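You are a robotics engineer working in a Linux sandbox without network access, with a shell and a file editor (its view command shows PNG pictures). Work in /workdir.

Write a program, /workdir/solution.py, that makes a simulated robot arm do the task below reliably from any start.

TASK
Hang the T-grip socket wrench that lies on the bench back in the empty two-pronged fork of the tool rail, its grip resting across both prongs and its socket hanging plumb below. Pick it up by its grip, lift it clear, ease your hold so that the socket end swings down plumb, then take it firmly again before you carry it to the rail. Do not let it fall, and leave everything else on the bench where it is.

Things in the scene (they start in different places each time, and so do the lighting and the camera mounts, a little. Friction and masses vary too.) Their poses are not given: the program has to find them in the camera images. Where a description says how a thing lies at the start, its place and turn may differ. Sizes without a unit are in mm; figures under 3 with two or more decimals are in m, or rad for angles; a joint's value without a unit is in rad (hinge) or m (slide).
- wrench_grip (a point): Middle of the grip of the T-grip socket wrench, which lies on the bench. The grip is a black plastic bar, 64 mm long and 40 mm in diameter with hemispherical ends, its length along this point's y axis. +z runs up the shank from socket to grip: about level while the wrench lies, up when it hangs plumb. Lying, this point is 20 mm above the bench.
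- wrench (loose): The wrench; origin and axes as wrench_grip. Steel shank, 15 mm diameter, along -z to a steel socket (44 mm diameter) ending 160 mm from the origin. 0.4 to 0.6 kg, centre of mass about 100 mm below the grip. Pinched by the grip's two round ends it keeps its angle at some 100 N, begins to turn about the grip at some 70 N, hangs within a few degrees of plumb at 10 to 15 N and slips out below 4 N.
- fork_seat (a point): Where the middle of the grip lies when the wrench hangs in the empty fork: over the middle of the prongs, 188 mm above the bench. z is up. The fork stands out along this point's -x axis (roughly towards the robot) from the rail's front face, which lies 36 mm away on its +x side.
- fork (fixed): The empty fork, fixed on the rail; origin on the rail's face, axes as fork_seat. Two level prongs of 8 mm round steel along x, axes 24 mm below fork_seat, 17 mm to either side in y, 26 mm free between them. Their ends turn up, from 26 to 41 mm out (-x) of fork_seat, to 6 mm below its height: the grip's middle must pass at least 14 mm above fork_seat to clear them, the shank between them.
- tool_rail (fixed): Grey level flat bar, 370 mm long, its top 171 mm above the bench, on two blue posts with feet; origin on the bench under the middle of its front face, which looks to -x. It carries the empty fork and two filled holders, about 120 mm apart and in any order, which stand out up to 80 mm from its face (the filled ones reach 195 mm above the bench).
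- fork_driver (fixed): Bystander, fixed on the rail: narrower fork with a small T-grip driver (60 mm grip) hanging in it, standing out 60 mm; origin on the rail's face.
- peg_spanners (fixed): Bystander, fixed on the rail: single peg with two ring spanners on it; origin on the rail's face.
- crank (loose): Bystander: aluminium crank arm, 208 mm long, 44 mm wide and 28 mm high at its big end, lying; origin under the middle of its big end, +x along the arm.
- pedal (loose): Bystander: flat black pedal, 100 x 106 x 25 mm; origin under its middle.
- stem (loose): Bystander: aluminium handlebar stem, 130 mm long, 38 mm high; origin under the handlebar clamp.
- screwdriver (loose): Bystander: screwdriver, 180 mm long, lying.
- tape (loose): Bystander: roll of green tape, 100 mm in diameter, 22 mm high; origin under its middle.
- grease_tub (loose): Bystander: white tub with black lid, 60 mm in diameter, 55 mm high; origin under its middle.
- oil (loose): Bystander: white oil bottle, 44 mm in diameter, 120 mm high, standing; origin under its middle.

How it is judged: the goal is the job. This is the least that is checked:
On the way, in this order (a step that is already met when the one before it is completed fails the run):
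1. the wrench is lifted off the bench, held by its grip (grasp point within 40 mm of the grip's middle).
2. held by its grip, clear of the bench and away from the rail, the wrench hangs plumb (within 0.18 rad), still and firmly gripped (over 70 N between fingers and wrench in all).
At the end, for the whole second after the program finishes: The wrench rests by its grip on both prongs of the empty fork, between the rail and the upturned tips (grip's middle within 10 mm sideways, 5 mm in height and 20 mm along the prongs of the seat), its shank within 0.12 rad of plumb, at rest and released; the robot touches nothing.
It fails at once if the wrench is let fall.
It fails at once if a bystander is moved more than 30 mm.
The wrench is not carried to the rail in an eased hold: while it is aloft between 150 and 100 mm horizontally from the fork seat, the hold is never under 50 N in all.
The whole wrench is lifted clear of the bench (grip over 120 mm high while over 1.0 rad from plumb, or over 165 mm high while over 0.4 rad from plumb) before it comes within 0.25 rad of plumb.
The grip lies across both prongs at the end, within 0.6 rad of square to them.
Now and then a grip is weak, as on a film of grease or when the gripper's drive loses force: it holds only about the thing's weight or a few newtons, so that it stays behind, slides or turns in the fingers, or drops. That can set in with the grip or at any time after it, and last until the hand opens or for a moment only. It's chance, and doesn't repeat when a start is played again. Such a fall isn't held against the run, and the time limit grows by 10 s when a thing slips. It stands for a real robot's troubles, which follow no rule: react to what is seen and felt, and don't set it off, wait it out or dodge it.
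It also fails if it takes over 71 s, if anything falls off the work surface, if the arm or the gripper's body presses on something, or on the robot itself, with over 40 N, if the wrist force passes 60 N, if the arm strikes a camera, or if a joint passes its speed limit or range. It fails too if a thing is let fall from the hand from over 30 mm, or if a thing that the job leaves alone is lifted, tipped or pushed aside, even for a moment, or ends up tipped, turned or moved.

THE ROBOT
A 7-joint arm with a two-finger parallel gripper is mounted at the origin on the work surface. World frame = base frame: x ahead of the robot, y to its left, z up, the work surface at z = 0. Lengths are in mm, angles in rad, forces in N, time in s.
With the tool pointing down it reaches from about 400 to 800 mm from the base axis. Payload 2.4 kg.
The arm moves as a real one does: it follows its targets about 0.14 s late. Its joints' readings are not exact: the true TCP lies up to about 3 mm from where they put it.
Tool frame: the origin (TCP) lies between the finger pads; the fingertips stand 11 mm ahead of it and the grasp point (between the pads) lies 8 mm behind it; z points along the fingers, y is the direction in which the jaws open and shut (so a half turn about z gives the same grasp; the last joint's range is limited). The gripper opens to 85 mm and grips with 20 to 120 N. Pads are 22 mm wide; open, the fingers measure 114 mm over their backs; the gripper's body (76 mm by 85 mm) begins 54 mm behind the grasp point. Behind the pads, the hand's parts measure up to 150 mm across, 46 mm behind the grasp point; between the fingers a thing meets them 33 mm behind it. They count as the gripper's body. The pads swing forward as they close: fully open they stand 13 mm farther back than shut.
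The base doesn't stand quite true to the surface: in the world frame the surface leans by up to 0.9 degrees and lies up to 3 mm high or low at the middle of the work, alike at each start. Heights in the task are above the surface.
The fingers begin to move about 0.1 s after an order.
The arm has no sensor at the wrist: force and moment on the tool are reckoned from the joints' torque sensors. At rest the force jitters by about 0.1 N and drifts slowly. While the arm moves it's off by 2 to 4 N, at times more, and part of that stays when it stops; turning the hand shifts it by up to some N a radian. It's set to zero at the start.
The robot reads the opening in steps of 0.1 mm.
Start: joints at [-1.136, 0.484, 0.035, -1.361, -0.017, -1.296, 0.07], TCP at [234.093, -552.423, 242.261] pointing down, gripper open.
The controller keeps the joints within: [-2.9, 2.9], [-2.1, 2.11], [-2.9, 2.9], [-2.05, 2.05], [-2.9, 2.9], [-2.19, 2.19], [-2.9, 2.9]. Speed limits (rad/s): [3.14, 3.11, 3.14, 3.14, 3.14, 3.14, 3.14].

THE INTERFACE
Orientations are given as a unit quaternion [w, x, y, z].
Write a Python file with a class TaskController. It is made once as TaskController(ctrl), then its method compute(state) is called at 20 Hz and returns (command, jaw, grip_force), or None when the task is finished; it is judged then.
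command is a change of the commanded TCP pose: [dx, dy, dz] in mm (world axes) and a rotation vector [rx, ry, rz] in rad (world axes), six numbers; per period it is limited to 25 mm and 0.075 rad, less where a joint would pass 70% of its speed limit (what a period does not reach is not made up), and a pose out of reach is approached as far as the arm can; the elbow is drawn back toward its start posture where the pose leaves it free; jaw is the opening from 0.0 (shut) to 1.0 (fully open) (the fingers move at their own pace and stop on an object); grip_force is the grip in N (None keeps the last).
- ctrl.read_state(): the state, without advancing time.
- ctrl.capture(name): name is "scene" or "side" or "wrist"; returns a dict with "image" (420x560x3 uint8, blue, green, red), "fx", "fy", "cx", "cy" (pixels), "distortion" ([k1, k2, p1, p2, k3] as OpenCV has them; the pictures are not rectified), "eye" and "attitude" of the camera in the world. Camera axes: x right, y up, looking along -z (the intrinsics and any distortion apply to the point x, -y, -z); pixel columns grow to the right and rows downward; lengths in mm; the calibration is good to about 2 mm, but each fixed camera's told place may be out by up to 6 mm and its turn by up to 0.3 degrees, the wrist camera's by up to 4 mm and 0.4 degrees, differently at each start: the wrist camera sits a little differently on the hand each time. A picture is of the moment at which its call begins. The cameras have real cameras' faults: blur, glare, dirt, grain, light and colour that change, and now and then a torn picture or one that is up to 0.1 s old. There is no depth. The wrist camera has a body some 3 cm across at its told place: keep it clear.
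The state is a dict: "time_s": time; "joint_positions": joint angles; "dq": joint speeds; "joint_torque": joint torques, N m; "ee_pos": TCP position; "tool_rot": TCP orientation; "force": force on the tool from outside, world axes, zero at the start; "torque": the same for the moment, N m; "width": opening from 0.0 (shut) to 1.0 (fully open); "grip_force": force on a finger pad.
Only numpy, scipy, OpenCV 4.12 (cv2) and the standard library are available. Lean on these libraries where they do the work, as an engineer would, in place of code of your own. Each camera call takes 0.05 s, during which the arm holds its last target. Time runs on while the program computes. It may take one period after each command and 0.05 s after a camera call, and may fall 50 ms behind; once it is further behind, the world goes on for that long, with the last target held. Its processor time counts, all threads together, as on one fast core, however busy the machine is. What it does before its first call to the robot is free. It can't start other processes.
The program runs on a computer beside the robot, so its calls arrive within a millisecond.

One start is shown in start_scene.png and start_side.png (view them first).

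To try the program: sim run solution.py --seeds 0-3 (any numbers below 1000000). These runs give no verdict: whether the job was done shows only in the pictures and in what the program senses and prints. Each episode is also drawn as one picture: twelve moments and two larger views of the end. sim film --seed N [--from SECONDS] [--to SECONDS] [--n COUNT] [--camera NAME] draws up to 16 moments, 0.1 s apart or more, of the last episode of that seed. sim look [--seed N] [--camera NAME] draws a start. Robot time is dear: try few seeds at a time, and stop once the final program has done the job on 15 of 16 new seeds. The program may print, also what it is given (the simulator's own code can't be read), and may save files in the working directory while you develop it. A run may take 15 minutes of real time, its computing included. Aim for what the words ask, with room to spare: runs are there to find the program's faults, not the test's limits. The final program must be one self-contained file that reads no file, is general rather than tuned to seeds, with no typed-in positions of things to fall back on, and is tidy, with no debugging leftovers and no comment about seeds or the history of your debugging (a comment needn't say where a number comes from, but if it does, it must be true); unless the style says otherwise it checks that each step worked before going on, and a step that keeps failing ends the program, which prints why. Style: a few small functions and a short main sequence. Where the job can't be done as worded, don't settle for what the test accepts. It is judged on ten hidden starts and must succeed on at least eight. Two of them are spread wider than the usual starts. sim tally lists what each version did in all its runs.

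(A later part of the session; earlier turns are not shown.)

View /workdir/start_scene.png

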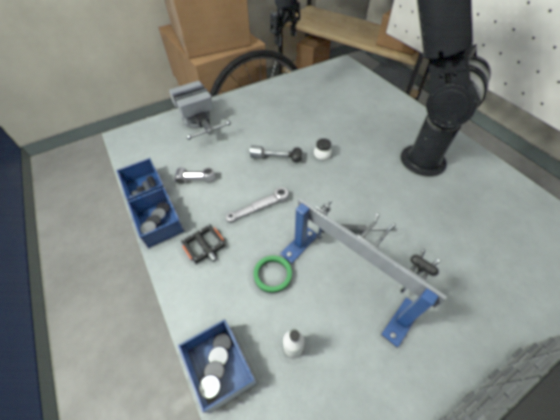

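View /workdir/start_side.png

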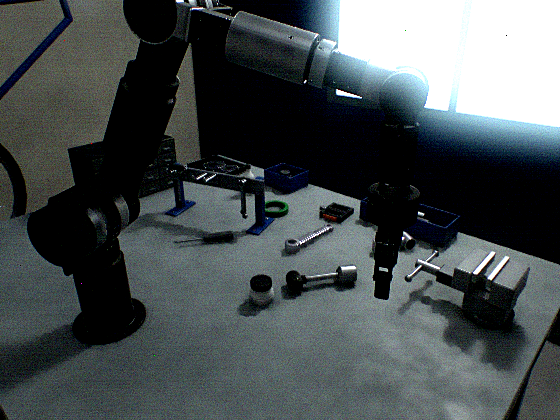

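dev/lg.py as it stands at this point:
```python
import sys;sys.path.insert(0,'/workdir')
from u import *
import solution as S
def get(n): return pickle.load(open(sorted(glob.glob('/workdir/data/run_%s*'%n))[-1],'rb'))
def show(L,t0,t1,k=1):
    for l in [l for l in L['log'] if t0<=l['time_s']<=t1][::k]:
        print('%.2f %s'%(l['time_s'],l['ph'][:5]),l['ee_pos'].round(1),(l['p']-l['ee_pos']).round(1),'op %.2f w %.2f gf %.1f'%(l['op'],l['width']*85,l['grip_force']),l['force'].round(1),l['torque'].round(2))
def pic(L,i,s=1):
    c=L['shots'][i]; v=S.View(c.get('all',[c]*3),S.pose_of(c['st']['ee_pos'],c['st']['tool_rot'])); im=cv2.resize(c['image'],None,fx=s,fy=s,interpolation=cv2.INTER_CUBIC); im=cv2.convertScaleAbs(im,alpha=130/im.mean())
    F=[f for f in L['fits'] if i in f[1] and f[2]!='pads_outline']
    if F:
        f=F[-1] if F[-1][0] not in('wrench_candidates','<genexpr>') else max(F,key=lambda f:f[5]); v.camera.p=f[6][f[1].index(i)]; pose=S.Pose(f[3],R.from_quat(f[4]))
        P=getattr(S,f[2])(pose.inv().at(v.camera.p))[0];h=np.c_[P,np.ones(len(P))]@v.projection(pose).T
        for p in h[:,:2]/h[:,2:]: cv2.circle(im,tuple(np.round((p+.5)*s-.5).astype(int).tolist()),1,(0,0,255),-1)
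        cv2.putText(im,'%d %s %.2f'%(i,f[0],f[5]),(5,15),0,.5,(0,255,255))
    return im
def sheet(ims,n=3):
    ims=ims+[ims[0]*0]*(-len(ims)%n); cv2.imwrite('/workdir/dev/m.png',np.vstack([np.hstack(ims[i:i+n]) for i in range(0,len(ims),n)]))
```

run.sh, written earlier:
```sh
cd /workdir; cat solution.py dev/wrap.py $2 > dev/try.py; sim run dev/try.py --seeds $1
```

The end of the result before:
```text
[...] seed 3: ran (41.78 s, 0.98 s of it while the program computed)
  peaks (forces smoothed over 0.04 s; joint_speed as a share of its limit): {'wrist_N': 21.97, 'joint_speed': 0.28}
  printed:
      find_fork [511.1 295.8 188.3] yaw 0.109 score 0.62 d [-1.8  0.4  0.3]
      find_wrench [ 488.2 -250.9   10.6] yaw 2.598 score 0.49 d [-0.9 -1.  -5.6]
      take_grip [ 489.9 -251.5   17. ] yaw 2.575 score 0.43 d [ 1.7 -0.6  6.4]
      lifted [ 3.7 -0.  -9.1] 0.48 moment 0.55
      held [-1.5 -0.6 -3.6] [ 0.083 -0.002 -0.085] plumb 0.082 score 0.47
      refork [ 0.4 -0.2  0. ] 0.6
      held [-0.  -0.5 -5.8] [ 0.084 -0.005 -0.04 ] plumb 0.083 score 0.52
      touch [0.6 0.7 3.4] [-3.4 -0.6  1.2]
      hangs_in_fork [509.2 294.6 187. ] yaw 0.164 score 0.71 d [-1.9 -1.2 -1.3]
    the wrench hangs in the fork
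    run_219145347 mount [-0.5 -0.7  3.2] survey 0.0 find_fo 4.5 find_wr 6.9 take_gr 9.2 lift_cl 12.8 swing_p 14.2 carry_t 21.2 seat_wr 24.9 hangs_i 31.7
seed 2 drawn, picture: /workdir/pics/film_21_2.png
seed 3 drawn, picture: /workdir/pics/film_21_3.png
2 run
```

```bash
cd /workdir/dev; python3 -c "
from lg import *
rows=[]
for n in('219138007','219145347'):
  L=get(n);P=L['pend'];print(P[0][0],P[-1][0])
  g=[cv2.GaussianBlur(cv2.cvtColor(i,cv2.COLOR_BGR2GRAY).astype('f4'),(0,0),1) for _,i in P];g=np.array([i/i.mean() for i in g])
  sd=np.median(np.abs(g-np.median(g,0)),0)
  rows+=[P[0][1],cv2.cvtColor((sd*3000).clip(0,255).astype('u1'),cv2.COLOR_GRAY2BGR),pic(L,9)]
sheet(rows)
t={a:b for a,b in L['txt']};show(L,t['hangs_in_fork']-1.8,t['hangs_in_fork'])"
```

View /workdir/dev/m.png

```text
31.425 35.325
33.4333 37.3333
29.88 seat_ [511.8 295.7 194.5] [-0.6 -0.9 -2. ] op 0.00 w 58.65 gf 129.3 [-1.1  0.1 -5.1] [ 0.13  0.1  -0.03]
29.93 seat_ [511.9 295.8 194.2] [-0.7 -1.  -2.2] op 0.00 w 58.65 gf 129.3 [-0.8  0.1 -5.2] [ 0.13  0.08 -0.01]
29.98 seat_ [512.  295.9 193.9] [-0.8 -1.  -2.4] op 0.00 w 58.65 gf 129.3 [-1.   0.1 -5.4] [0.14 0.09 0.  ]
30.03 seat_ [512.2 296.  193.6] [-1.  -1.2 -2.6] op 0.00 w 58.65 gf 129.3 [-0.7  0.4 -4.4] [0.12 0.05 0.01]
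30.08 seat_ [512.3 296.1 193.2] [-1.1 -1.3 -2.8] op 0.00 w 58.65 gf 129.3 [-1.2 -0.1 -4.7] [ 0.11  0.07 -0.04]
30.13 seat_ [512.3 296.1 192.7] [-1.1 -1.2 -2.8] op 0.00 w 58.65 gf 129.3 [-1.3 -0.8 -4.7] [ 0.08  0.09 -0.04]
30.18 seat_ [512.2 296.  192.1] [-1.  -1.2 -2.8] op 0.00 w 58.65 gf 129.3 [-1.6 -0.6 -4.8] [ 0.08  0.09 -0.04]
30.23 seat_ [512.  295.9 191.4] [-0.8 -1.  -2.7] op 0.00 w 58.65 gf 129.3 [-1.6 -0.3 -5.4] [ 0.11  0.13 -0.02]
30.28 seat_ [511.9 295.8 190.7] [-0.7 -1.  -2.6] op 0.00 w 58.65 gf 129.3 [-1.2 -1.  -6. ] [ 0.07  0.14 -0.05]
30.33 seat_ [511.8 295.7 190.1] [-0.6 -0.9 -2.5] op 0.00 w 58.65 gf 129.3 [-1.1 -1.4 -7.1] [ 0.07  0.16 -0.06]
30.38 seat_ [511.8 295.7 189.5] [-0.6 -0.9 -2.5] op 0.00 w 58.65 gf 129.3 [-0.5 -1.1 -7.3] [ 0.1   0.14 -0.04]
30.43 seat_ [511.8 295.7 188.9] [-0.5 -0.8 -2.5] op 0.00 w 58.65 gf 129.3 [-0.4 -1.4 -7. ] [ 0.06  0.14 -0.08]
30.48 seat_ [511.7 295.7 188.3] [-0.5 -0.8 -2.5] op 0.00 w 58.65 gf 129.3 [-1.3 -1.6 -7.4] [ 0.06  0.19 -0.08]
30.53 seat_ [511.7 295.7 187.7] [-0.5 -0.8 -2.5] op 0.00 w 58.65 gf 129.3 [-2.2 -1.7 -7.8] [ 0.05  0.27 -0.08]
30.58 seat_ [511.7 295.7 187.1] [-0.5 -0.8 -2.5] op 0.00 w 58.65 gf 129.3 [-2.2 -1.  -7.4] [ 0.09  0.25 -0.05]
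30.63 seat_ [511.7 295.6 186.4] [-0.5 -0.8 -2.4] op 0.00 w 58.65 gf 129.3 [-2.2 -0.2 -7.4] [ 0.14  0.25 -0.03]
30.68 seat_ [511.7 295.6 186. ] [0. 0. 0.] op 0.00 w 58.65 gf 129.7 [-3.  -0.3 -1. ] [ 0.07  0.41 -0.06]
30.73 seat_ [511.8 295.7 186. ] [-0.1 -0.   0.1] op 77.00 w 58.65 gf 129.9 [-3.4 -0.6  1.2] [-0.05  0.5  -0.07]
30.78 seat_ [511.8 295.7 186. ] [-0.1 -0.   0.1] op 77.00 w 58.65 gf 129.9 [-2.9 -0.5  0.9] [-0.05  0.42 -0.07]
30.83 seat_ [511.7 295.7 186. ] [-0.  -0.   0.1] op 77.00 w 58.65 gf 129.9 [-2.6 -0.5  1.2] [-0.02  0.28 -0.05]
30.88 seat_ [511.6 295.9 185.7] [ 0.1 -0.2  0.3] op 77.00 w 64.59 gf 0.0 [-1.6 -0.3 -0.6] [ 0.04  0.17 -0.04]
30.93 seat_ [511.7 295.9 185.7] [-0.  -0.3  0.3] op 77.00 w 71.52 gf 0.0 [-2.1 -0.4 -0.8] [ 0.03  0.17 -0.04]
30.98 seat_ [511.9 296.  185.9] [-0.2 -0.4  0.2] op 77.00 w 76.60 gf 0.0 [-2.2 -0.4 -0.7] [ 0.04  0.17 -0.03]
31.03 seat_ [512.  296.1 186.1] [-0.3 -0.5 -0. ] op 77.00 w 77.03 gf 0.0 [-2.1 -0.2 -1. ] [ 0.05  0.18 -0.04]
31.08 seat_ [512.1 296.3 186.2] [-0.4 -0.6 -0.1] op 77.00 w 77.03 gf 0.0 [-1.5 -0.2 -1.5] [ 0.05  0.17 -0.01]
31.13 seat_ [512.2 296.3 186.2] [-0.5 -0.5  1.8] op 77.00 w 77.03 gf 0.0 [-1.5 -0.5 -1.3] [ 0.04  0.15 -0.03]
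31.18 seat_ [512.2 296.4 186.2] [-0.6 -0.1  7.1] op 77.00 w 77.03 gf 0.0 [-1.4 -0.5 -1.6] [ 0.01  0.16 -0.03]
31.23 seat_ [512.2 296.5 186.5] [-0.7  0.4 14.9] op 77.00 w 77.03 gf 0.0 [-1.6 -1.  -1.7] [-0.    0.17 -0.06]
31.28 seat_ [511.9 296.3 187.5] [-0.5  1.4 23.8] op 77.00 w 77.03 gf 0.0 [-2.3  0.3 -3.4] [0.11 0.25 0.  ]
31.33 seat_ [511.4 296.3 190.5] [-0.2  2.3 31.8] op 77.00 w 77.03 gf 0.0 [-1.6 -0.7 -3.3] [ 0.04  0.2  -0.05]
31.38 seat_ [511.4 296.4 196.4] [-0.3  3.1 37.3] op 77.00 w 77.03 gf 0.0 [-0.7 -0.  -4. ] [ 0.07  0.17 -0.02]
31.43 seat_ [511.8 296.7 205. ] [-0.9  3.8 39.8] op 77.00 w 77.03 gf 0.0 [-1.4 -0.6 -2.9] [ 0.04  0.2  -0.05]
31.48 seat_ [512.2 297.2 215.1] [-1.4  4.  39.6] op 77.00 w 77.03 gf 0.0 [-1.3 -0.2 -3.8] [ 0.08  0.23 -0.01]
31.53 seat_ [512.4 298.1 226. ] [-1.7  3.8 36.7] op 77.00 w 77.03 gf 0.0 [-1.9  0.3 -2.6] [ 0.08  0.25 -0.02]
31.58 seat_ [512.5 299.3 237. ] [-1.9  3.1 31.1] op 77.00 w 77.03 gf 0.0 [-2.5 -2.1 -0.9] [-0.07  0.23 -0.13]
31.63 seat_ [512.5 300.4 247.3] [-1.9  2.1 22.7] op 77.00 w 77.03 gf 0.0 [-1.5 -0.9 -2.1] [ 0.01  0.22 -0.07]
31.68 hangs [512.5 301.4 256.2] [-3.6  0.7 13.8] op 77.00 w 77.03 gf 0.0 [-1.3  0.7 -1.5] [0.11 0.19 0.02]
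```

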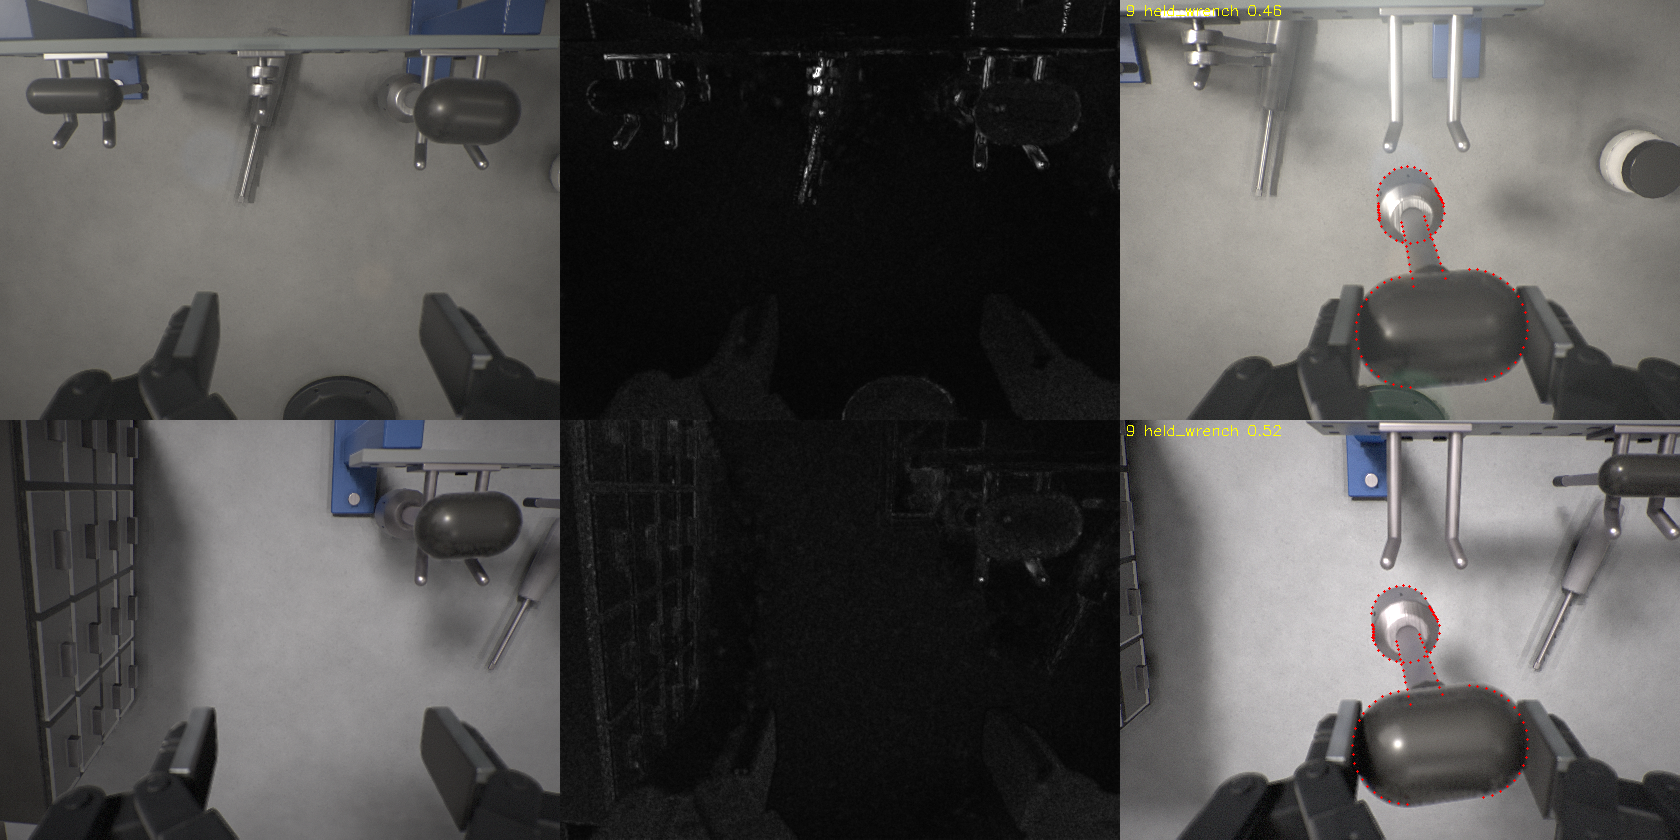

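```bash
cd /workdir; bash dev/run.sh 4-10 | grep -v drawn
```

```text
seed 4: ran (34.78 s, 1.43 s of it while the program computed)
  peaks (forces smoothed over 0.04 s; joint_speed as a share of its limit): {'wrist_N': 27.8, 'joint_speed': 0.3}
  printed:
      find_fork [532.9 257.6 187.4] yaw 0.033 score 0.68 d [-0.5  0.3 -0.6]
      find_wrench [479.8  20.7  15. ] yaw 2.880 score 0.48 d [-1.2 -0.4 -1.5]
      take_grip [481.8  21.2  19.8] yaw 2.888 score 0.40 d [2.  0.5 4.8]
      lifted [ 1.8  0.  -5.6] 0.54 moment 0.30
      held [-4.  -0.3 -2.6] [ 0.001 -0.033  0.052] plumb 0.032 score 0.55
      refork [ 0.8 -0.1  0. ] 0.67
      held [-3.  -0.2 -4. ] [ 0.002 -0.038  0.008] plumb 0.036 score 0.49
      touch [ 0.2 -0.   2.2] [ 4.2 -3.   3.8]
      hangs_in_fork [531.5 257.1 186.6] yaw 0.049 score 0.72 d [-1.4 -0.5 -0.8]
    the wrench hangs in the fork
    run_219275905 mount [-0.7 -0.8 -1.2] survey 0.0 find_fo 4.5 find_wr 7.1 take_gr 8.6 lift_cl 12.2 swing_p 13.6 carry_t 20.8 seat_wr 23.3 hangs_i 29.5
seed 5: ran (51.67 s, 1.57 s of it while the program computed)
  peaks (forces smoothed over 0.04 s; joint_speed as a share of its limit): {'wrist_N': 21.41, 'joint_speed': 0.23}
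  printed:
      find_fork [513.4 156.8 187. ] yaw 0.108 score 0.64 d [-2.6  0.9 -1. ]
      find_wrench [ 517.5 -284.9    7.7] yaw 2.850 score 0.46 d [-1.8 -0.2 -8.4]
      take_grip [ 518.6 -284.    13.9] yaw 2.855 score 0.40 d [1.1 0.9 6.1]
    15.6 s: the wrench turned in the fingers and its socket stayed on the bench
      let go at [ 515.7 -283.3    5.3] w 62.2 gf 24 [-2.7 -2.2 10.3]
      find_wrench [ 518.1 -286.3   15.9] yaw 2.903 score 0.46 d [-0.1 -0.4 -1.1]
      take_grip [ 517.8 -285.    14.6] yaw 2.922 score 0.40 d [-0.2  1.2 -1.3]
      lifted [ 3.4 -0.  -9. ] 0.49 moment 0.57
      held [ 1.6 -0.6 -6.8] [ 0.054 -0.022  0.014] plumb 0.058 score 0.49
      refork [-0.1 -1.9  0. ] 0.59
      held [-0.8 -0.2 -4.1] [ 0.056 -0.011 -0.072] plumb 0.056 score 0.49
      touch [ 0.  -0.1  0.3] [-3.3 -1.8  4.3]
      hangs_in_fork [513.6 155.9 188. ] yaw 0.058 score 0.70 d [ 0.2 -0.9  1. ]
    the wrench hangs in the fork
    run_219312764 mount [-2.8 -1.3  0.2] survey 0.0 find_fo 4.5 find_wr 7.1 take_gr 9.2 lift_cl 12.7 put_dow 15.6 hangs_i 22.6 find_wr 23.6 take_gr 24.8 lift_cl 28.4 swing_p 29.8 carry_t 36.9 seat_wr 40.0 hangs_i 46.3
seed 6: ran (34.6 s, 1.95 s of it while the program computed)
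  peaks (forces smoothed over 0.04 s; joint_speed as a share of its limit): {'wrist_N': 13.98, 'joint_speed': 0.28}
  printed:
      find_fork [603.5 128.1 186.7] yaw 0.149 score 0.57 d [-0.2  1.  -1.3]
      find_wrench [ 564.4 -420.    15.6] yaw -0.893 score 0.59 d [ 2.  -0.8 -1.6]
      take_grip [ 564.7 -420.    14.5] yaw -0.890 score 0.34 d [ 0.4 -0.1 -1.1]
    11.8 s: the hand met something on its way
      let go at [ 567.2 -421.2   45. ] w 77.0 gf 4 [0.1 3.4 8.1]
      find_wrench [ 564.4 -420.    16.7] yaw -0.892 score 0.56 d [ 0.3 -0.1 -1. ]
      take_grip [ 563.9 -419.2   11.7] yaw -0.918 score 0.32 d [-0.5  0.7 -5. ]
    17.9 s: the hand met something on its way
      let go at [ 566.3 -420.7   44.1] w 77.0 gf 3 [0.6 4.7 8. ]
      find_wrench [ 564.5 -420.1   16.9] yaw -0.895 score 0.56 d [ 0.7 -0.1 -0.3]
      take_grip [ 564.8 -419.9   14.5] yaw -0.890 score 0.34 d [ 0.3  0.2 -2.4]
    24.2 s: the hand met something on its way
      let go at [ 568.  -421.    40.8] w 77.0 gf 4 [0.1 7.4 9.4]
      find_wrench [ 564.3 -419.8   16.9] yaw -0.891 score 0.60 d [ 0.5  0.6 -0.8]
      take_grip [ 564.4 -419.4   12.6] yaw -0.884 score 0.32 d [ 0.2  0.4 -4.4]
    30.4 s: the hand met something on its way
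      let go at [ 567.7 -420.6   39.5] w 77.0 gf 3 [0.4 7.8 7.9]
    giving up: the wrench is not in the fork after 4 attempts
    run_219290607 mount [ 0.  -1.9  4.4] survey 0.0 find_fo 4.5 find_wr 7.2 take_gr 9.6 put_dow 11.8 hangs_i 13.5 find_wr 14.5 take_gr 15.6 put_dow 17.9 hangs_i 19.6 find_wr 20.6 take_gr 21.8 put_dow 24.2 hangs_i 26.0 find_wr 26.9 take_gr 28.1 put_dow 30.4 hangs_i 32.2
seed 7: ran (37.28 s, 1.28 s of it while the program computed)
  peaks (forces smoothed over 0.04 s; joint_speed as a share of its limit): {'wrist_N': 15.24, 'joint_speed': 0.35}
  printed:
      find_fork [588. 287. 188.] yaw 0.092 score 0.58 d [-0.8  1.  -0. ]
      find_wrench [ 694.4 -142.7   15.1] yaw -0.544 score 0.59 d [ 0.6  3.7 -1. ]
      take_grip [ 694.8 -143.6   14.7] yaw -0.547 score 0.39 d [ 0.4 -0.8 -0.4]
      lifted [ -0.3   0.  -12.4] 0.56 moment 0.21
      held [ 3.5 -0.5 -6.3] [ 0.01  -0.023  0.084] plumb 0.024 score 0.52
      refork [ 0.3 -0.4  0. ] 0.62
      held [ 2.8 -0.7 -5.1] [ 0.005 -0.023  0.083] plumb 0.022 score 0.45
      touch [0.2 0.6 1.6] [-5.7  1.9  4.9]
      hangs_in_fork [586.1 286.9 186.3] yaw 0.178 score 0.67 d [-1.9 -0.1 -1.7]
    the wrench hangs in the fork
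    run_219280540 mount [-0.   0.4  3. ] survey 0.0 find_fo 4.5 find_wr 7.0 take_gr 9.2 lift_cl 13.0 swing_p 14.4 carry_t 21.7 seat_wr 25.0 hangs_i 31.9
seed 8: stopped at 15.46 s: the force at the wrist passed 60 N (15.46 s, 0.53 s of it while the program computed)
  peaks (forces smoothed over 0.04 s; joint_speed as a share of its limit): {'wrist_N': 60.37, 'joint_speed': 0.22}
  printed:
      find_fork [477.9  98.7 186.5] yaw 0.308 score 0.61 d [-2.3  1.8 -1.5]
      find_wrench [ 525.6 -381.4    9.5] yaw 1.631 score 0.43 d [-1.2  1.8 -6.5]
      take_grip [ 527.1 -382.1   14.5] yaw 1.639 score 0.37 d [ 1.5 -0.7  4.9]
seed 9: ran (36.08 s, 0.93 s of it while the program computed)
  peaks (forces smoothed over 0.04 s; joint_speed as a share of its limit): {'wrist_N': 30.07, 'joint_speed': 0.27}
  printed:
      find_fork [575.8 129.7 185.8] yaw 0.073 score 0.58 d [-2.3  1.2 -2.2]
      find_wrench [ 485.6 -105.1   14.6] yaw 2.318 score 0.45 d [-2.9 -0.2 -2.3]
      take_grip [ 487.  -105.2   20.4] yaw 2.320 score 0.37 d [ 1.5 -0.1  5.8]
      lifted [ 3.9  0.  -8.9] 0.52 moment 0.26
      held [-2.9 -0.7 -3.7] [-0.018 -0.066  0.019] plumb 0.067 score 0.48
      refork [ 0.4 -1.3  0. ] 0.55
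      held [-3.1 -0.1 -3.9] [-0.014 -0.064  0.025] plumb 0.065 score 0.40
      touch [ 0.1 -0.   3.1] [-4.1  3.1  3.2]
      hangs_in_fork [574.6 129.  187.9] yaw 0.075 score 0.66 d [-1.2 -0.7  2.1]
    the wrench hangs in the fork
    run_219380039 mount [ 0.  -2.4  2.4] survey 0.0 find_fo 4.5 find_wr 7.0 take_gr 8.7 lift_cl 12.3 swing_p 13.7 carry_t 21.6 seat_wr 24.7 hangs_i 30.8
seed 10: stopped at 71.00 s: out of time (71.0 s, 2.15 s of it while the program computed)
  peaks (forces smoothed over 0.04 s; joint_speed as a share of its limit): {'wrist_N': 20.61, 'joint_speed': 0.67}
  printed:
      find_fork [538.2  57.6 186.4] yaw 0.318 score 0.66 d [-0.9  0.4 -1.6]
      find_wrench [426.6  34.7  18.3] yaw 1.536 score 0.60 d [-2.9  1.   1.6]
      take_grip [427.9  35.3  19.4] yaw 1.534 score 0.38 d [1.3 0.6 1.1]
    14.6 s: no firm hold on the grip
      let go at [428.4  44.1  10.4] w 62.6 gf 15 [ 2.1 -0.1 -1.8]
      find_wrench [426.2  36.1  17.1] yaw 1.541 score 0.60 d [-3.   1.3  0.9]
      take_grip [427.5  36.3  18.2] yaw 1.539 score 0.38 d [1.4 0.2 1.1]
    30.0 s: the wrench turned in the fingers and its socket stayed on the bench
      let go at [427.8  43.6  11.9] w 62.2 gf 25 [ 3.4 -3.8 10.6]
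      find_wrench [425.4  34.9  18.5] yaw 1.533 score 0.60 d [-3.2  0.7  1.6]
      take_grip [427.   35.6  18.5] yaw 1.527 score 0.38 d [ 1.6  0.6 -0. ]
    50.8 s: the wrench turned in the fingers and its socket stayed on the bench
      let go at [427.4  42.8  12.2] w 62.2 gf 25 [ 2.8 -3.3  9.4]
      find_wrench [425.1  33.6  18.9] yaw 1.525 score 0.59 d [-2.4  0.3  2.1]
      take_grip [426.3  34.8  18.7] yaw 1.524 score 0.38 d [ 1.2  1.2 -0.2]
7 run
```

```bash
cd /workdir; sim film --seed 8 --from 11 --to 15.4 --n 12 --camera wrist; sim film --seed 10 --from 6 --to 32 --n 16 --camera side; cd dev; python3 -c "
from lg import *
A=[]
L=get('219290607');A+=[pic(L,i) for i in(0,5,6)]
for n in('219275905','219312764','219280540','219380039','219138007'):
  L=get(n);t=dict(L['txt'][::-1]);print(n);show(L,t['lift_clear']-.9,t['lift_clear']-.6,2);show(L,t['lift_clear']+.4,t['lift_clear']+1.5,2)
  if n in('219312764','219275905','219280540'):A+=[pic(L,7)]
sheet(A)"
```

View /workdir/dev/m.png

```text
picture: /workdir/pics/part_0_8.png
picture: /workdir/pics/part_1_10.png
219275905
11.29 take_ [478.7  21.9  11.8] [ 0.2  0.1 -3. ] op 77.00 w 77.03 gf 0.0 [3.8 0.1 0.6] [-0.02 -0.54  0.08]
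11.39 take_ [478.7  21.9  10. ] [ 0.2  0.1 -1.2] op 77.00 w 77.03 gf 0.0 [3.3 0.8 1.4] [ 0.08 -0.42  0.02]
11.49 take_ [478.8  21.9   9.6] [ 0.1  0.1 -0.8] op 77.00 w 77.03 gf 0.0 [3.7 0.5 1.5] [ 0.06 -0.46  0.04]
11.59 take_ [478.8  21.9   9.6] [ 0.2  0.1 -0.8] op 0.00 w 77.03 gf 0.0 [3.5 0.6 1.5] [ 0.04 -0.48  0.03]
12.64 lift_ [476.8  22.2  39.9] [ 2.1 -0.2 33.7] op 0.00 w 59.36 gf 129.9 [ 4.9  0.1 -4.8] [ 0.11 -0.22  0.11]
12.74 lift_ [477.4  22.4  57.8] [ 1.5 -0.4 34.2] op 0.00 w 59.36 gf 129.9 [ 3.5 -0.3 -6.7] [ 0.09 -0.09  0.1 ]
12.84 lift_ [477.6  22.5  76.4] [ 1.3 -0.5 31.9] op 0.00 w 59.36 gf 129.9 [ 4.8 -0.5 -5.5] [ 0.05 -0.21  0.13]
12.94 lift_ [477.8  22.5  94.3] [ 1.1 -0.5 26.5] op 0.00 w 59.36 gf 129.9 [ 4.  -1.2 -4.5] [-0.05 -0.08  0.16]
13.04 lift_ [478.1  22.5 109.9] [ 0.8 -0.6 18. ] op 0.00 w 59.36 gf 129.9 [ 4.3 -0.5 -5.7] [ 0.09 -0.16  0.11]
13.14 lift_ [478.4  22.5 121.4] [ 0.5 -0.5  7.4] op 0.00 w 59.36 gf 129.9 [ 3.9  0.9 -3.9] [ 0.23 -0.05  0.04]
13.24 lift_ [478.8  22.3 127.4] [ 0.1 -0.3  1.4] op 0.00 w 59.36 gf 129.9 [ 4.7 -0.1 -3.7] [ 0.07 -0.18  0.12]
13.34 lift_ [478.5  22.1 128.5] [ 0.5 -0.2  0.3] op 0.00 w 59.36 gf 129.9 [ 5.4  0.4 -4.2] [ 0.16 -0.25  0.1 ]
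13.44 swing [478.2  22.  128.6] [ 0.7 -0.   1.2] op 0.00 w 59.36 gf 129.9 [ 5.4  0.6 -4.6] [ 0.22 -0.22  0.09]
219312764
11.82 take_ [ 515.6 -283.2    6. ] [ 0.2  0.  -3.1] op 77.00 w 77.03 gf 0.0 [-3.1 -2.9  0.2] [-0.73  0.98  0.76]
11.92 take_ [ 515.6 -283.2    4.1] [ 0.2  0.  -1.2] op 77.00 w 77.03 gf 0.0 [-2.  -2.9 -0.3] [-0.82  0.6   0.53]
12.02 take_ [ 515.7 -283.3    3.7] [ 0.   0.1 -0.9] op 77.00 w 77.03 gf 0.0 [-1.4 -2.4  0.4] [-0.63  0.5   0.44]
12.12 take_ [ 515.8 -283.3    3.6] [-0.   0.1 -0.8] op 0.00 w 77.03 gf 0.0 [-1.  -2.7  0.1] [-0.84  0.39  0.4 ]
13.12 lift_ [ 513.1 -281.8   25.2] [ 2.7 -1.4 33. ] op 0.00 w 59.50 gf 129.7 [-1.6 -3.7 -6.9] [-1.49  0.72  0.52]
13.22 lift_ [ 514.7 -282.5   43.1] [ 1.  -0.6 33.9] op 0.00 w 59.50 gf 129.7 [-0.  -3.6 -4.4] [-0.98  0.39  0.21]
13.32 lift_ [ 515.2 -282.8   61.9] [ 0.5 -0.4 32.6] op 0.00 w 59.50 gf 129.7 [ 0.9 -1.9 -4.9] [-0.68  0.07 -0.04]
13.42 lift_ [ 515.3 -282.8   80.3] [ 0.5 -0.4 28.8] op 0.00 w 59.50 gf 129.7 [-1.5 -3.4 -5.4] [-1.25  0.75  0.5 ]
13.52 lift_ [ 515.4 -283.    97.4] [ 0.3 -0.2 21.8] op 0.00 w 59.50 gf 129.7 [-1.7 -1.9 -5.1] [-0.83  0.8   0.45]
13.62 lift_ [ 515.5 -283.3  111.2] [ 0.2  0.2 11.7] op 0.00 w 59.50 gf 129.7 [-0.2 -3.6 -3. ] [-0.95  0.42  0.22]
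13.72 lift_ [ 515.9 -283.4  119.9] [-0.1  0.2  3. ] op 0.00 w 59.50 gf 129.7 [-1.8 -3.1 -4.9] [-1.14  0.85  0.56]
13.82 lift_ [ 515.8 -283.3  122.7] [-0.1  0.1  0.2] op 0.00 w 59.50 gf 129.7 [ 0.5 -2.  -5. ] [-0.81  0.15  0.04]
13.92 lift_ [ 515.3 -283.1  122.8] [ 0.4 -0.1  0.1] op 0.00 w 59.50 gf 129.7 [ 0.3 -2.5 -4.6] [-0.82  0.25  0.12]
14.02 lift_ [ 515.3 -283.1  122.7] [ 0.5 -0.1  0.1] op 59.80 w 59.50 gf 129.7 [ 0.4 -2.7 -4. ] [-0.71  0.32  0.11]
14.12 lift_ [ 515.3 -283.1  122.7] [ 0.5 -0.1  0.2] op 60.10 w 59.50 gf 129.7 [ 0.4 -2.6 -4.1] [-0.74  0.36  0.14]
14.22 lift_ [ 515.4 -283.1  123. ] [ 0.3 -0.  -0.1] op 60.40 w 59.50 gf 129.7 [ 0.2 -2.6 -4. ] [-0.65  0.28  0.06]
219280540
12.06 take_ [ 697.2 -145.2    6.5] [ 0.2  0.1 -2.9] op 77.00 w 77.03 gf 0.0 [-0.8 -0.   0.2] [-0.01  0.08  0.  ]
12.16 take_ [ 697.2 -145.2    4.8] [ 0.2  0.1 -1.2] op 77.00 w 77.03 gf 0.0 [0.1 0.2 0.5] [ 0.01 -0.03  0.03]
12.26 take_ [ 697.4 -145.2    4.6] [-0.   0.1 -0.9] op 77.00 w 77.03 gf 0.0 [ 0.6 -0.1  0.2] [-0.02 -0.08 -0.01]
12.36 take_ [ 697.4 -145.2    4.5] [-0.1  0.1 -0.8] op 0.00 w 77.03 gf 0.0 [ 0.4 -0.3  0.1] [-0.01 -0.07 -0.  ]
13.36 lift_ [ 695.2 -145.1   25.3] [ 2.2  0.  33.6] op 0.00 w 59.50 gf 129.9 [-2.1  2.  -6.7] [-0.05 -0.15  0.17]
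13.46 lift_ [ 696.5 -145.3   43.8] [ 0.8  0.2 34. ] op 0.00 w 59.50 gf 129.9 [-0.7  1.2 -4.5] [-0.1  -0.32  0.09]
13.56 lift_ [ 697.4 -145.5   63.4] [-0.1  0.3 32. ] op 0.00 w 59.50 gf 129.8 [-0.8  0.1 -5.4] [-0.22 -0.27  0.01]
13.66 lift_ [ 697.6 -145.5   82.1] [-0.2  0.4 27.9] op 0.00 w 59.50 gf 129.8 [-1.   1.1 -4.9] [-0.09 -0.28  0.08]
13.76 lift_ [ 697.7 -145.5   99. ] [-0.3  0.4 21. ] op 0.00 w 59.50 gf 129.8 [-0.7  0.5 -4.6] [-0.13 -0.28  0.07]
13.86 lift_ [ 697.8 -145.4  112.6] [-0.5  0.3 11.1] op 0.00 w 59.50 gf 129.8 [-1.1  0.8 -4. ] [-0.13 -0.27  0.04]
13.96 lift_ [ 697.8 -145.4  121. ] [-0.5  0.3  2.7] op 0.00 w 59.50 gf 129.8 [-1.4  0.9 -5.2] [-0.14 -0.11  0.09]
14.06 lift_ [ 697.6 -145.3  123.6] [-0.2  0.1  0.1] op 0.00 w 59.50 gf 129.8 [ 0.2  1.6 -5.8] [-0.08 -0.31  0.09]
14.16 lift_ [ 697.1 -145.1  123.6] [ 0.2 -0.   0. ] op 0.00 w 59.50 gf 129.8 [-0.8  0.6 -6.1] [-0.21 -0.24  0.03]
14.46 swing [ 697.2 -145.   123.8] [ 0.1 -0.1  3.3] op 0.00 w 59.50 gf 129.8 [-1.1 -0.1 -6. ] [-0.29 -0.19  0.01]
219380039
11.36 take_ [ 484.8 -103.1   12.3] [ 0.2  0.1 -3. ] op 77.00 w 77.03 gf 0.0 [ 0.1  0.9 -1.3] [-0.15  0.02 -0.03]
11.46 take_ [ 484.8 -103.1   10.6] [ 0.2  0.1 -1.2] op 77.00 w 77.03 gf 0.0 [ 0.   0.5 -0.8] [-0.08 -0.    0.03]
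11.56 take_ [ 485.  -103.1   10.2] [ 0.   0.1 -0.9] op 77.00 w 77.03 gf 0.0 [ 0.   0.1 -1. ] [-0.09 -0.    0.01]
11.66 take_ [ 485.1 -103.1   10.2] [-0.1  0.1 -0.8] op 0.00 w 77.03 gf 0.0 [-0.2 -0.1 -1. ] [-0.08 -0.01  0.02]
12.66 lift_ [ 482.2 -101.9   31.7] [ 2.8 -1.1 32.9] op 0.00 w 59.08 gf 129.5 [-1.6  0.2 -6.3] [0.16 0.26 0.14]
12.76 lift_ [ 483.5 -102.4   49.1] [ 1.5 -0.6 34.4] op 0.00 w 59.08 gf 129.5 [-0.6  0.3 -5.8] [0.13 0.22 0.08]
12.86 lift_ [ 483.7 -102.4   67.5] [ 1.2 -0.6 33.5] op 0.00 w 59.08 gf 129.5 [ 1.3  0.3 -6.5] [ 0.04  0.3  -0.12]
12.96 lift_ [ 484.  -102.4   85.9] [ 1.  -0.6 29.7] op 0.00 w 59.08 gf 129.5 [ 0.3  0.9 -5.1] [ 0.12  0.27 -0.02]
13.06 lift_ [ 484.2 -102.4  102.9] [ 0.8 -0.6 22.7] op 0.00 w 59.08 gf 129.5 [ 0.   1.2 -5.3] [0.05 0.26 0.01]
13.16 lift_ [ 484.4 -102.5  116.7] [ 0.6 -0.5 12.7] op 0.00 w 59.08 gf 129.5 [-1.   0.2 -5.4] [0.07 0.24 0.05]
13.26 lift_ [ 484.8 -102.8  125.7] [ 0.2 -0.2  3.7] op 0.00 w 59.08 gf 129.5 [ 0.2 -0.9 -6.8] [-0.09  0.24 -0.01]
13.36 lift_ [ 484.8 -102.9  128.8] [ 0.1 -0.1  0.5] op 0.00 w 59.08 gf 129.5 [-2.   0.5 -5.9] [0.05 0.17 0.2 ]
13.46 lift_ [ 484.3 -103.   129.1] [ 0.6 -0.   0.3] op 0.00 w 59.08 gf 129.5 [-1.8  0.5 -6.3] [0.05 0.23 0.16]
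13.71 swing [ 484.5 -103.2  129.5] [0.5 0.2 2.5] op 0.00 w 59.08 gf 129.5 [-1.2  0.2 -7.4] [-0.02  0.22  0.1 ]
219138007
12.00 take_ [ 411.2 -445.3    6. ] [ 0.1 -0.  -2.8] op 77.00 w 77.03 gf 0.0 [0.8 0.9 0.9] [-0.11  0.02  0.07]
12.10 take_ [ 411.2 -445.3    4.4] [ 0.1 -0.  -1.1] op 77.00 w 77.03 gf 0.0 [ 0.6  0.9 -0.4] [-0.01  0.02  0.05]
12.20 take_ [ 411.3 -445.4    4.1] [ 0.   0.1 -0.8] op 77.00 w 77.03 gf 0.0 [ 0.4  1.3 -0.5] [0.01 0.02 0.08]
12.30 take_ [ 411.3 -445.4    3.9] [ 0.   0.1 -0.6] op 0.00 w 77.03 gf 0.0 [ 0.7  1.4 -0.3] [-0.02  0.03  0.07]
13.30 lift_ [ 409.  -443.3   25.5] [ 2.3 -2.  33. ] op 0.00 w 59.36 gf 130.0 [-0.7  2.  -6.9] [-0.12  0.64  0.01]
13.40 lift_ [ 410.3 -444.7   43.5] [ 1.1 -0.7 33.9] op 0.00 w 59.36 gf 130.0 [-0.8  0.3 -5.7] [-0.1   0.46 -0.07]
13.50 lift_ [ 410.8 -445.2   62.5] [ 0.5 -0.2 32.4] op 0.00 w 59.36 gf 130.0 [-0.7  1.6 -5.3] [-0.18  0.48 -0.05]
13.60 lift_ [ 410.9 -445.1   80.9] [ 0.4 -0.2 28.6] op 0.00 w 59.36 gf 130.0 [ 0.6  2.4 -6.3] [-0.12  0.57  0.09]
13.70 lift_ [ 411.  -445.3   97.9] [ 0.3 -0.1 21.6] op 0.00 w 59.36 gf 130.0 [-0.7  0.1 -6.2] [-0.02  0.5  -0.04]
13.80 lift_ [ 411.2 -445.5  111.7] [ 0.1  0.1 11.5] op 0.00 w 59.36 gf 130.0 [ 0.4  1.3 -5.8] [-0.08  0.54  0.05]
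13.90 lift_ [ 411.5 -445.7  120.3] [-0.1  0.3  2.9] op 0.00 w 59.36 gf 130.0 [ 0.3  1.9 -4.8] [-0.15  0.51  0.04]
14.00 lift_ [ 411.3 -445.5  123.1] [-0.   0.2  0.1] op 0.00 w 59.36 gf 130.0 [-0.7  1.8 -7. ] [-0.01  0.5  -0.04]
14.10 lift_ [ 411.  -445.1  123.2] [ 0.3 -0.2  0.1] op 0.00 w 59.36 gf 130.0 [-0.3  1.9 -7. ] [-0.05  0.54  0.01]
14.35 swing [ 411.  -445.2  123.2] [ 0.3 -0.2  4.3] op 0.00 w 59.36 gf 130.0 [-0.2  1.9 -7.2] [-0.05  0.52  0.02]
```

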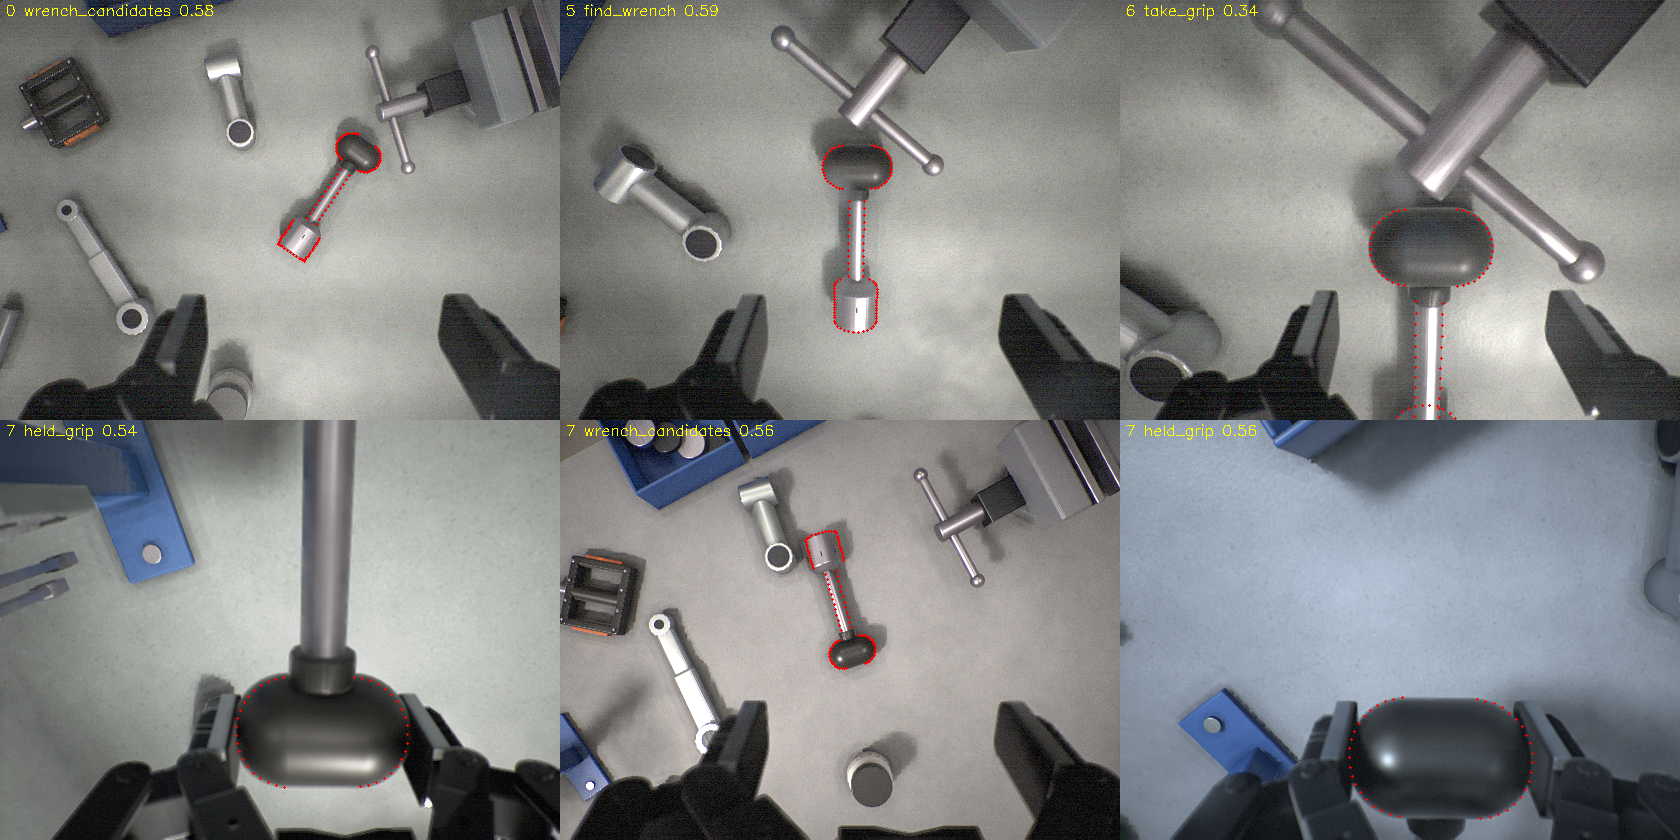

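View /workdir/pics/part_0_8.png

View /workdir/pics/part_1_10.png

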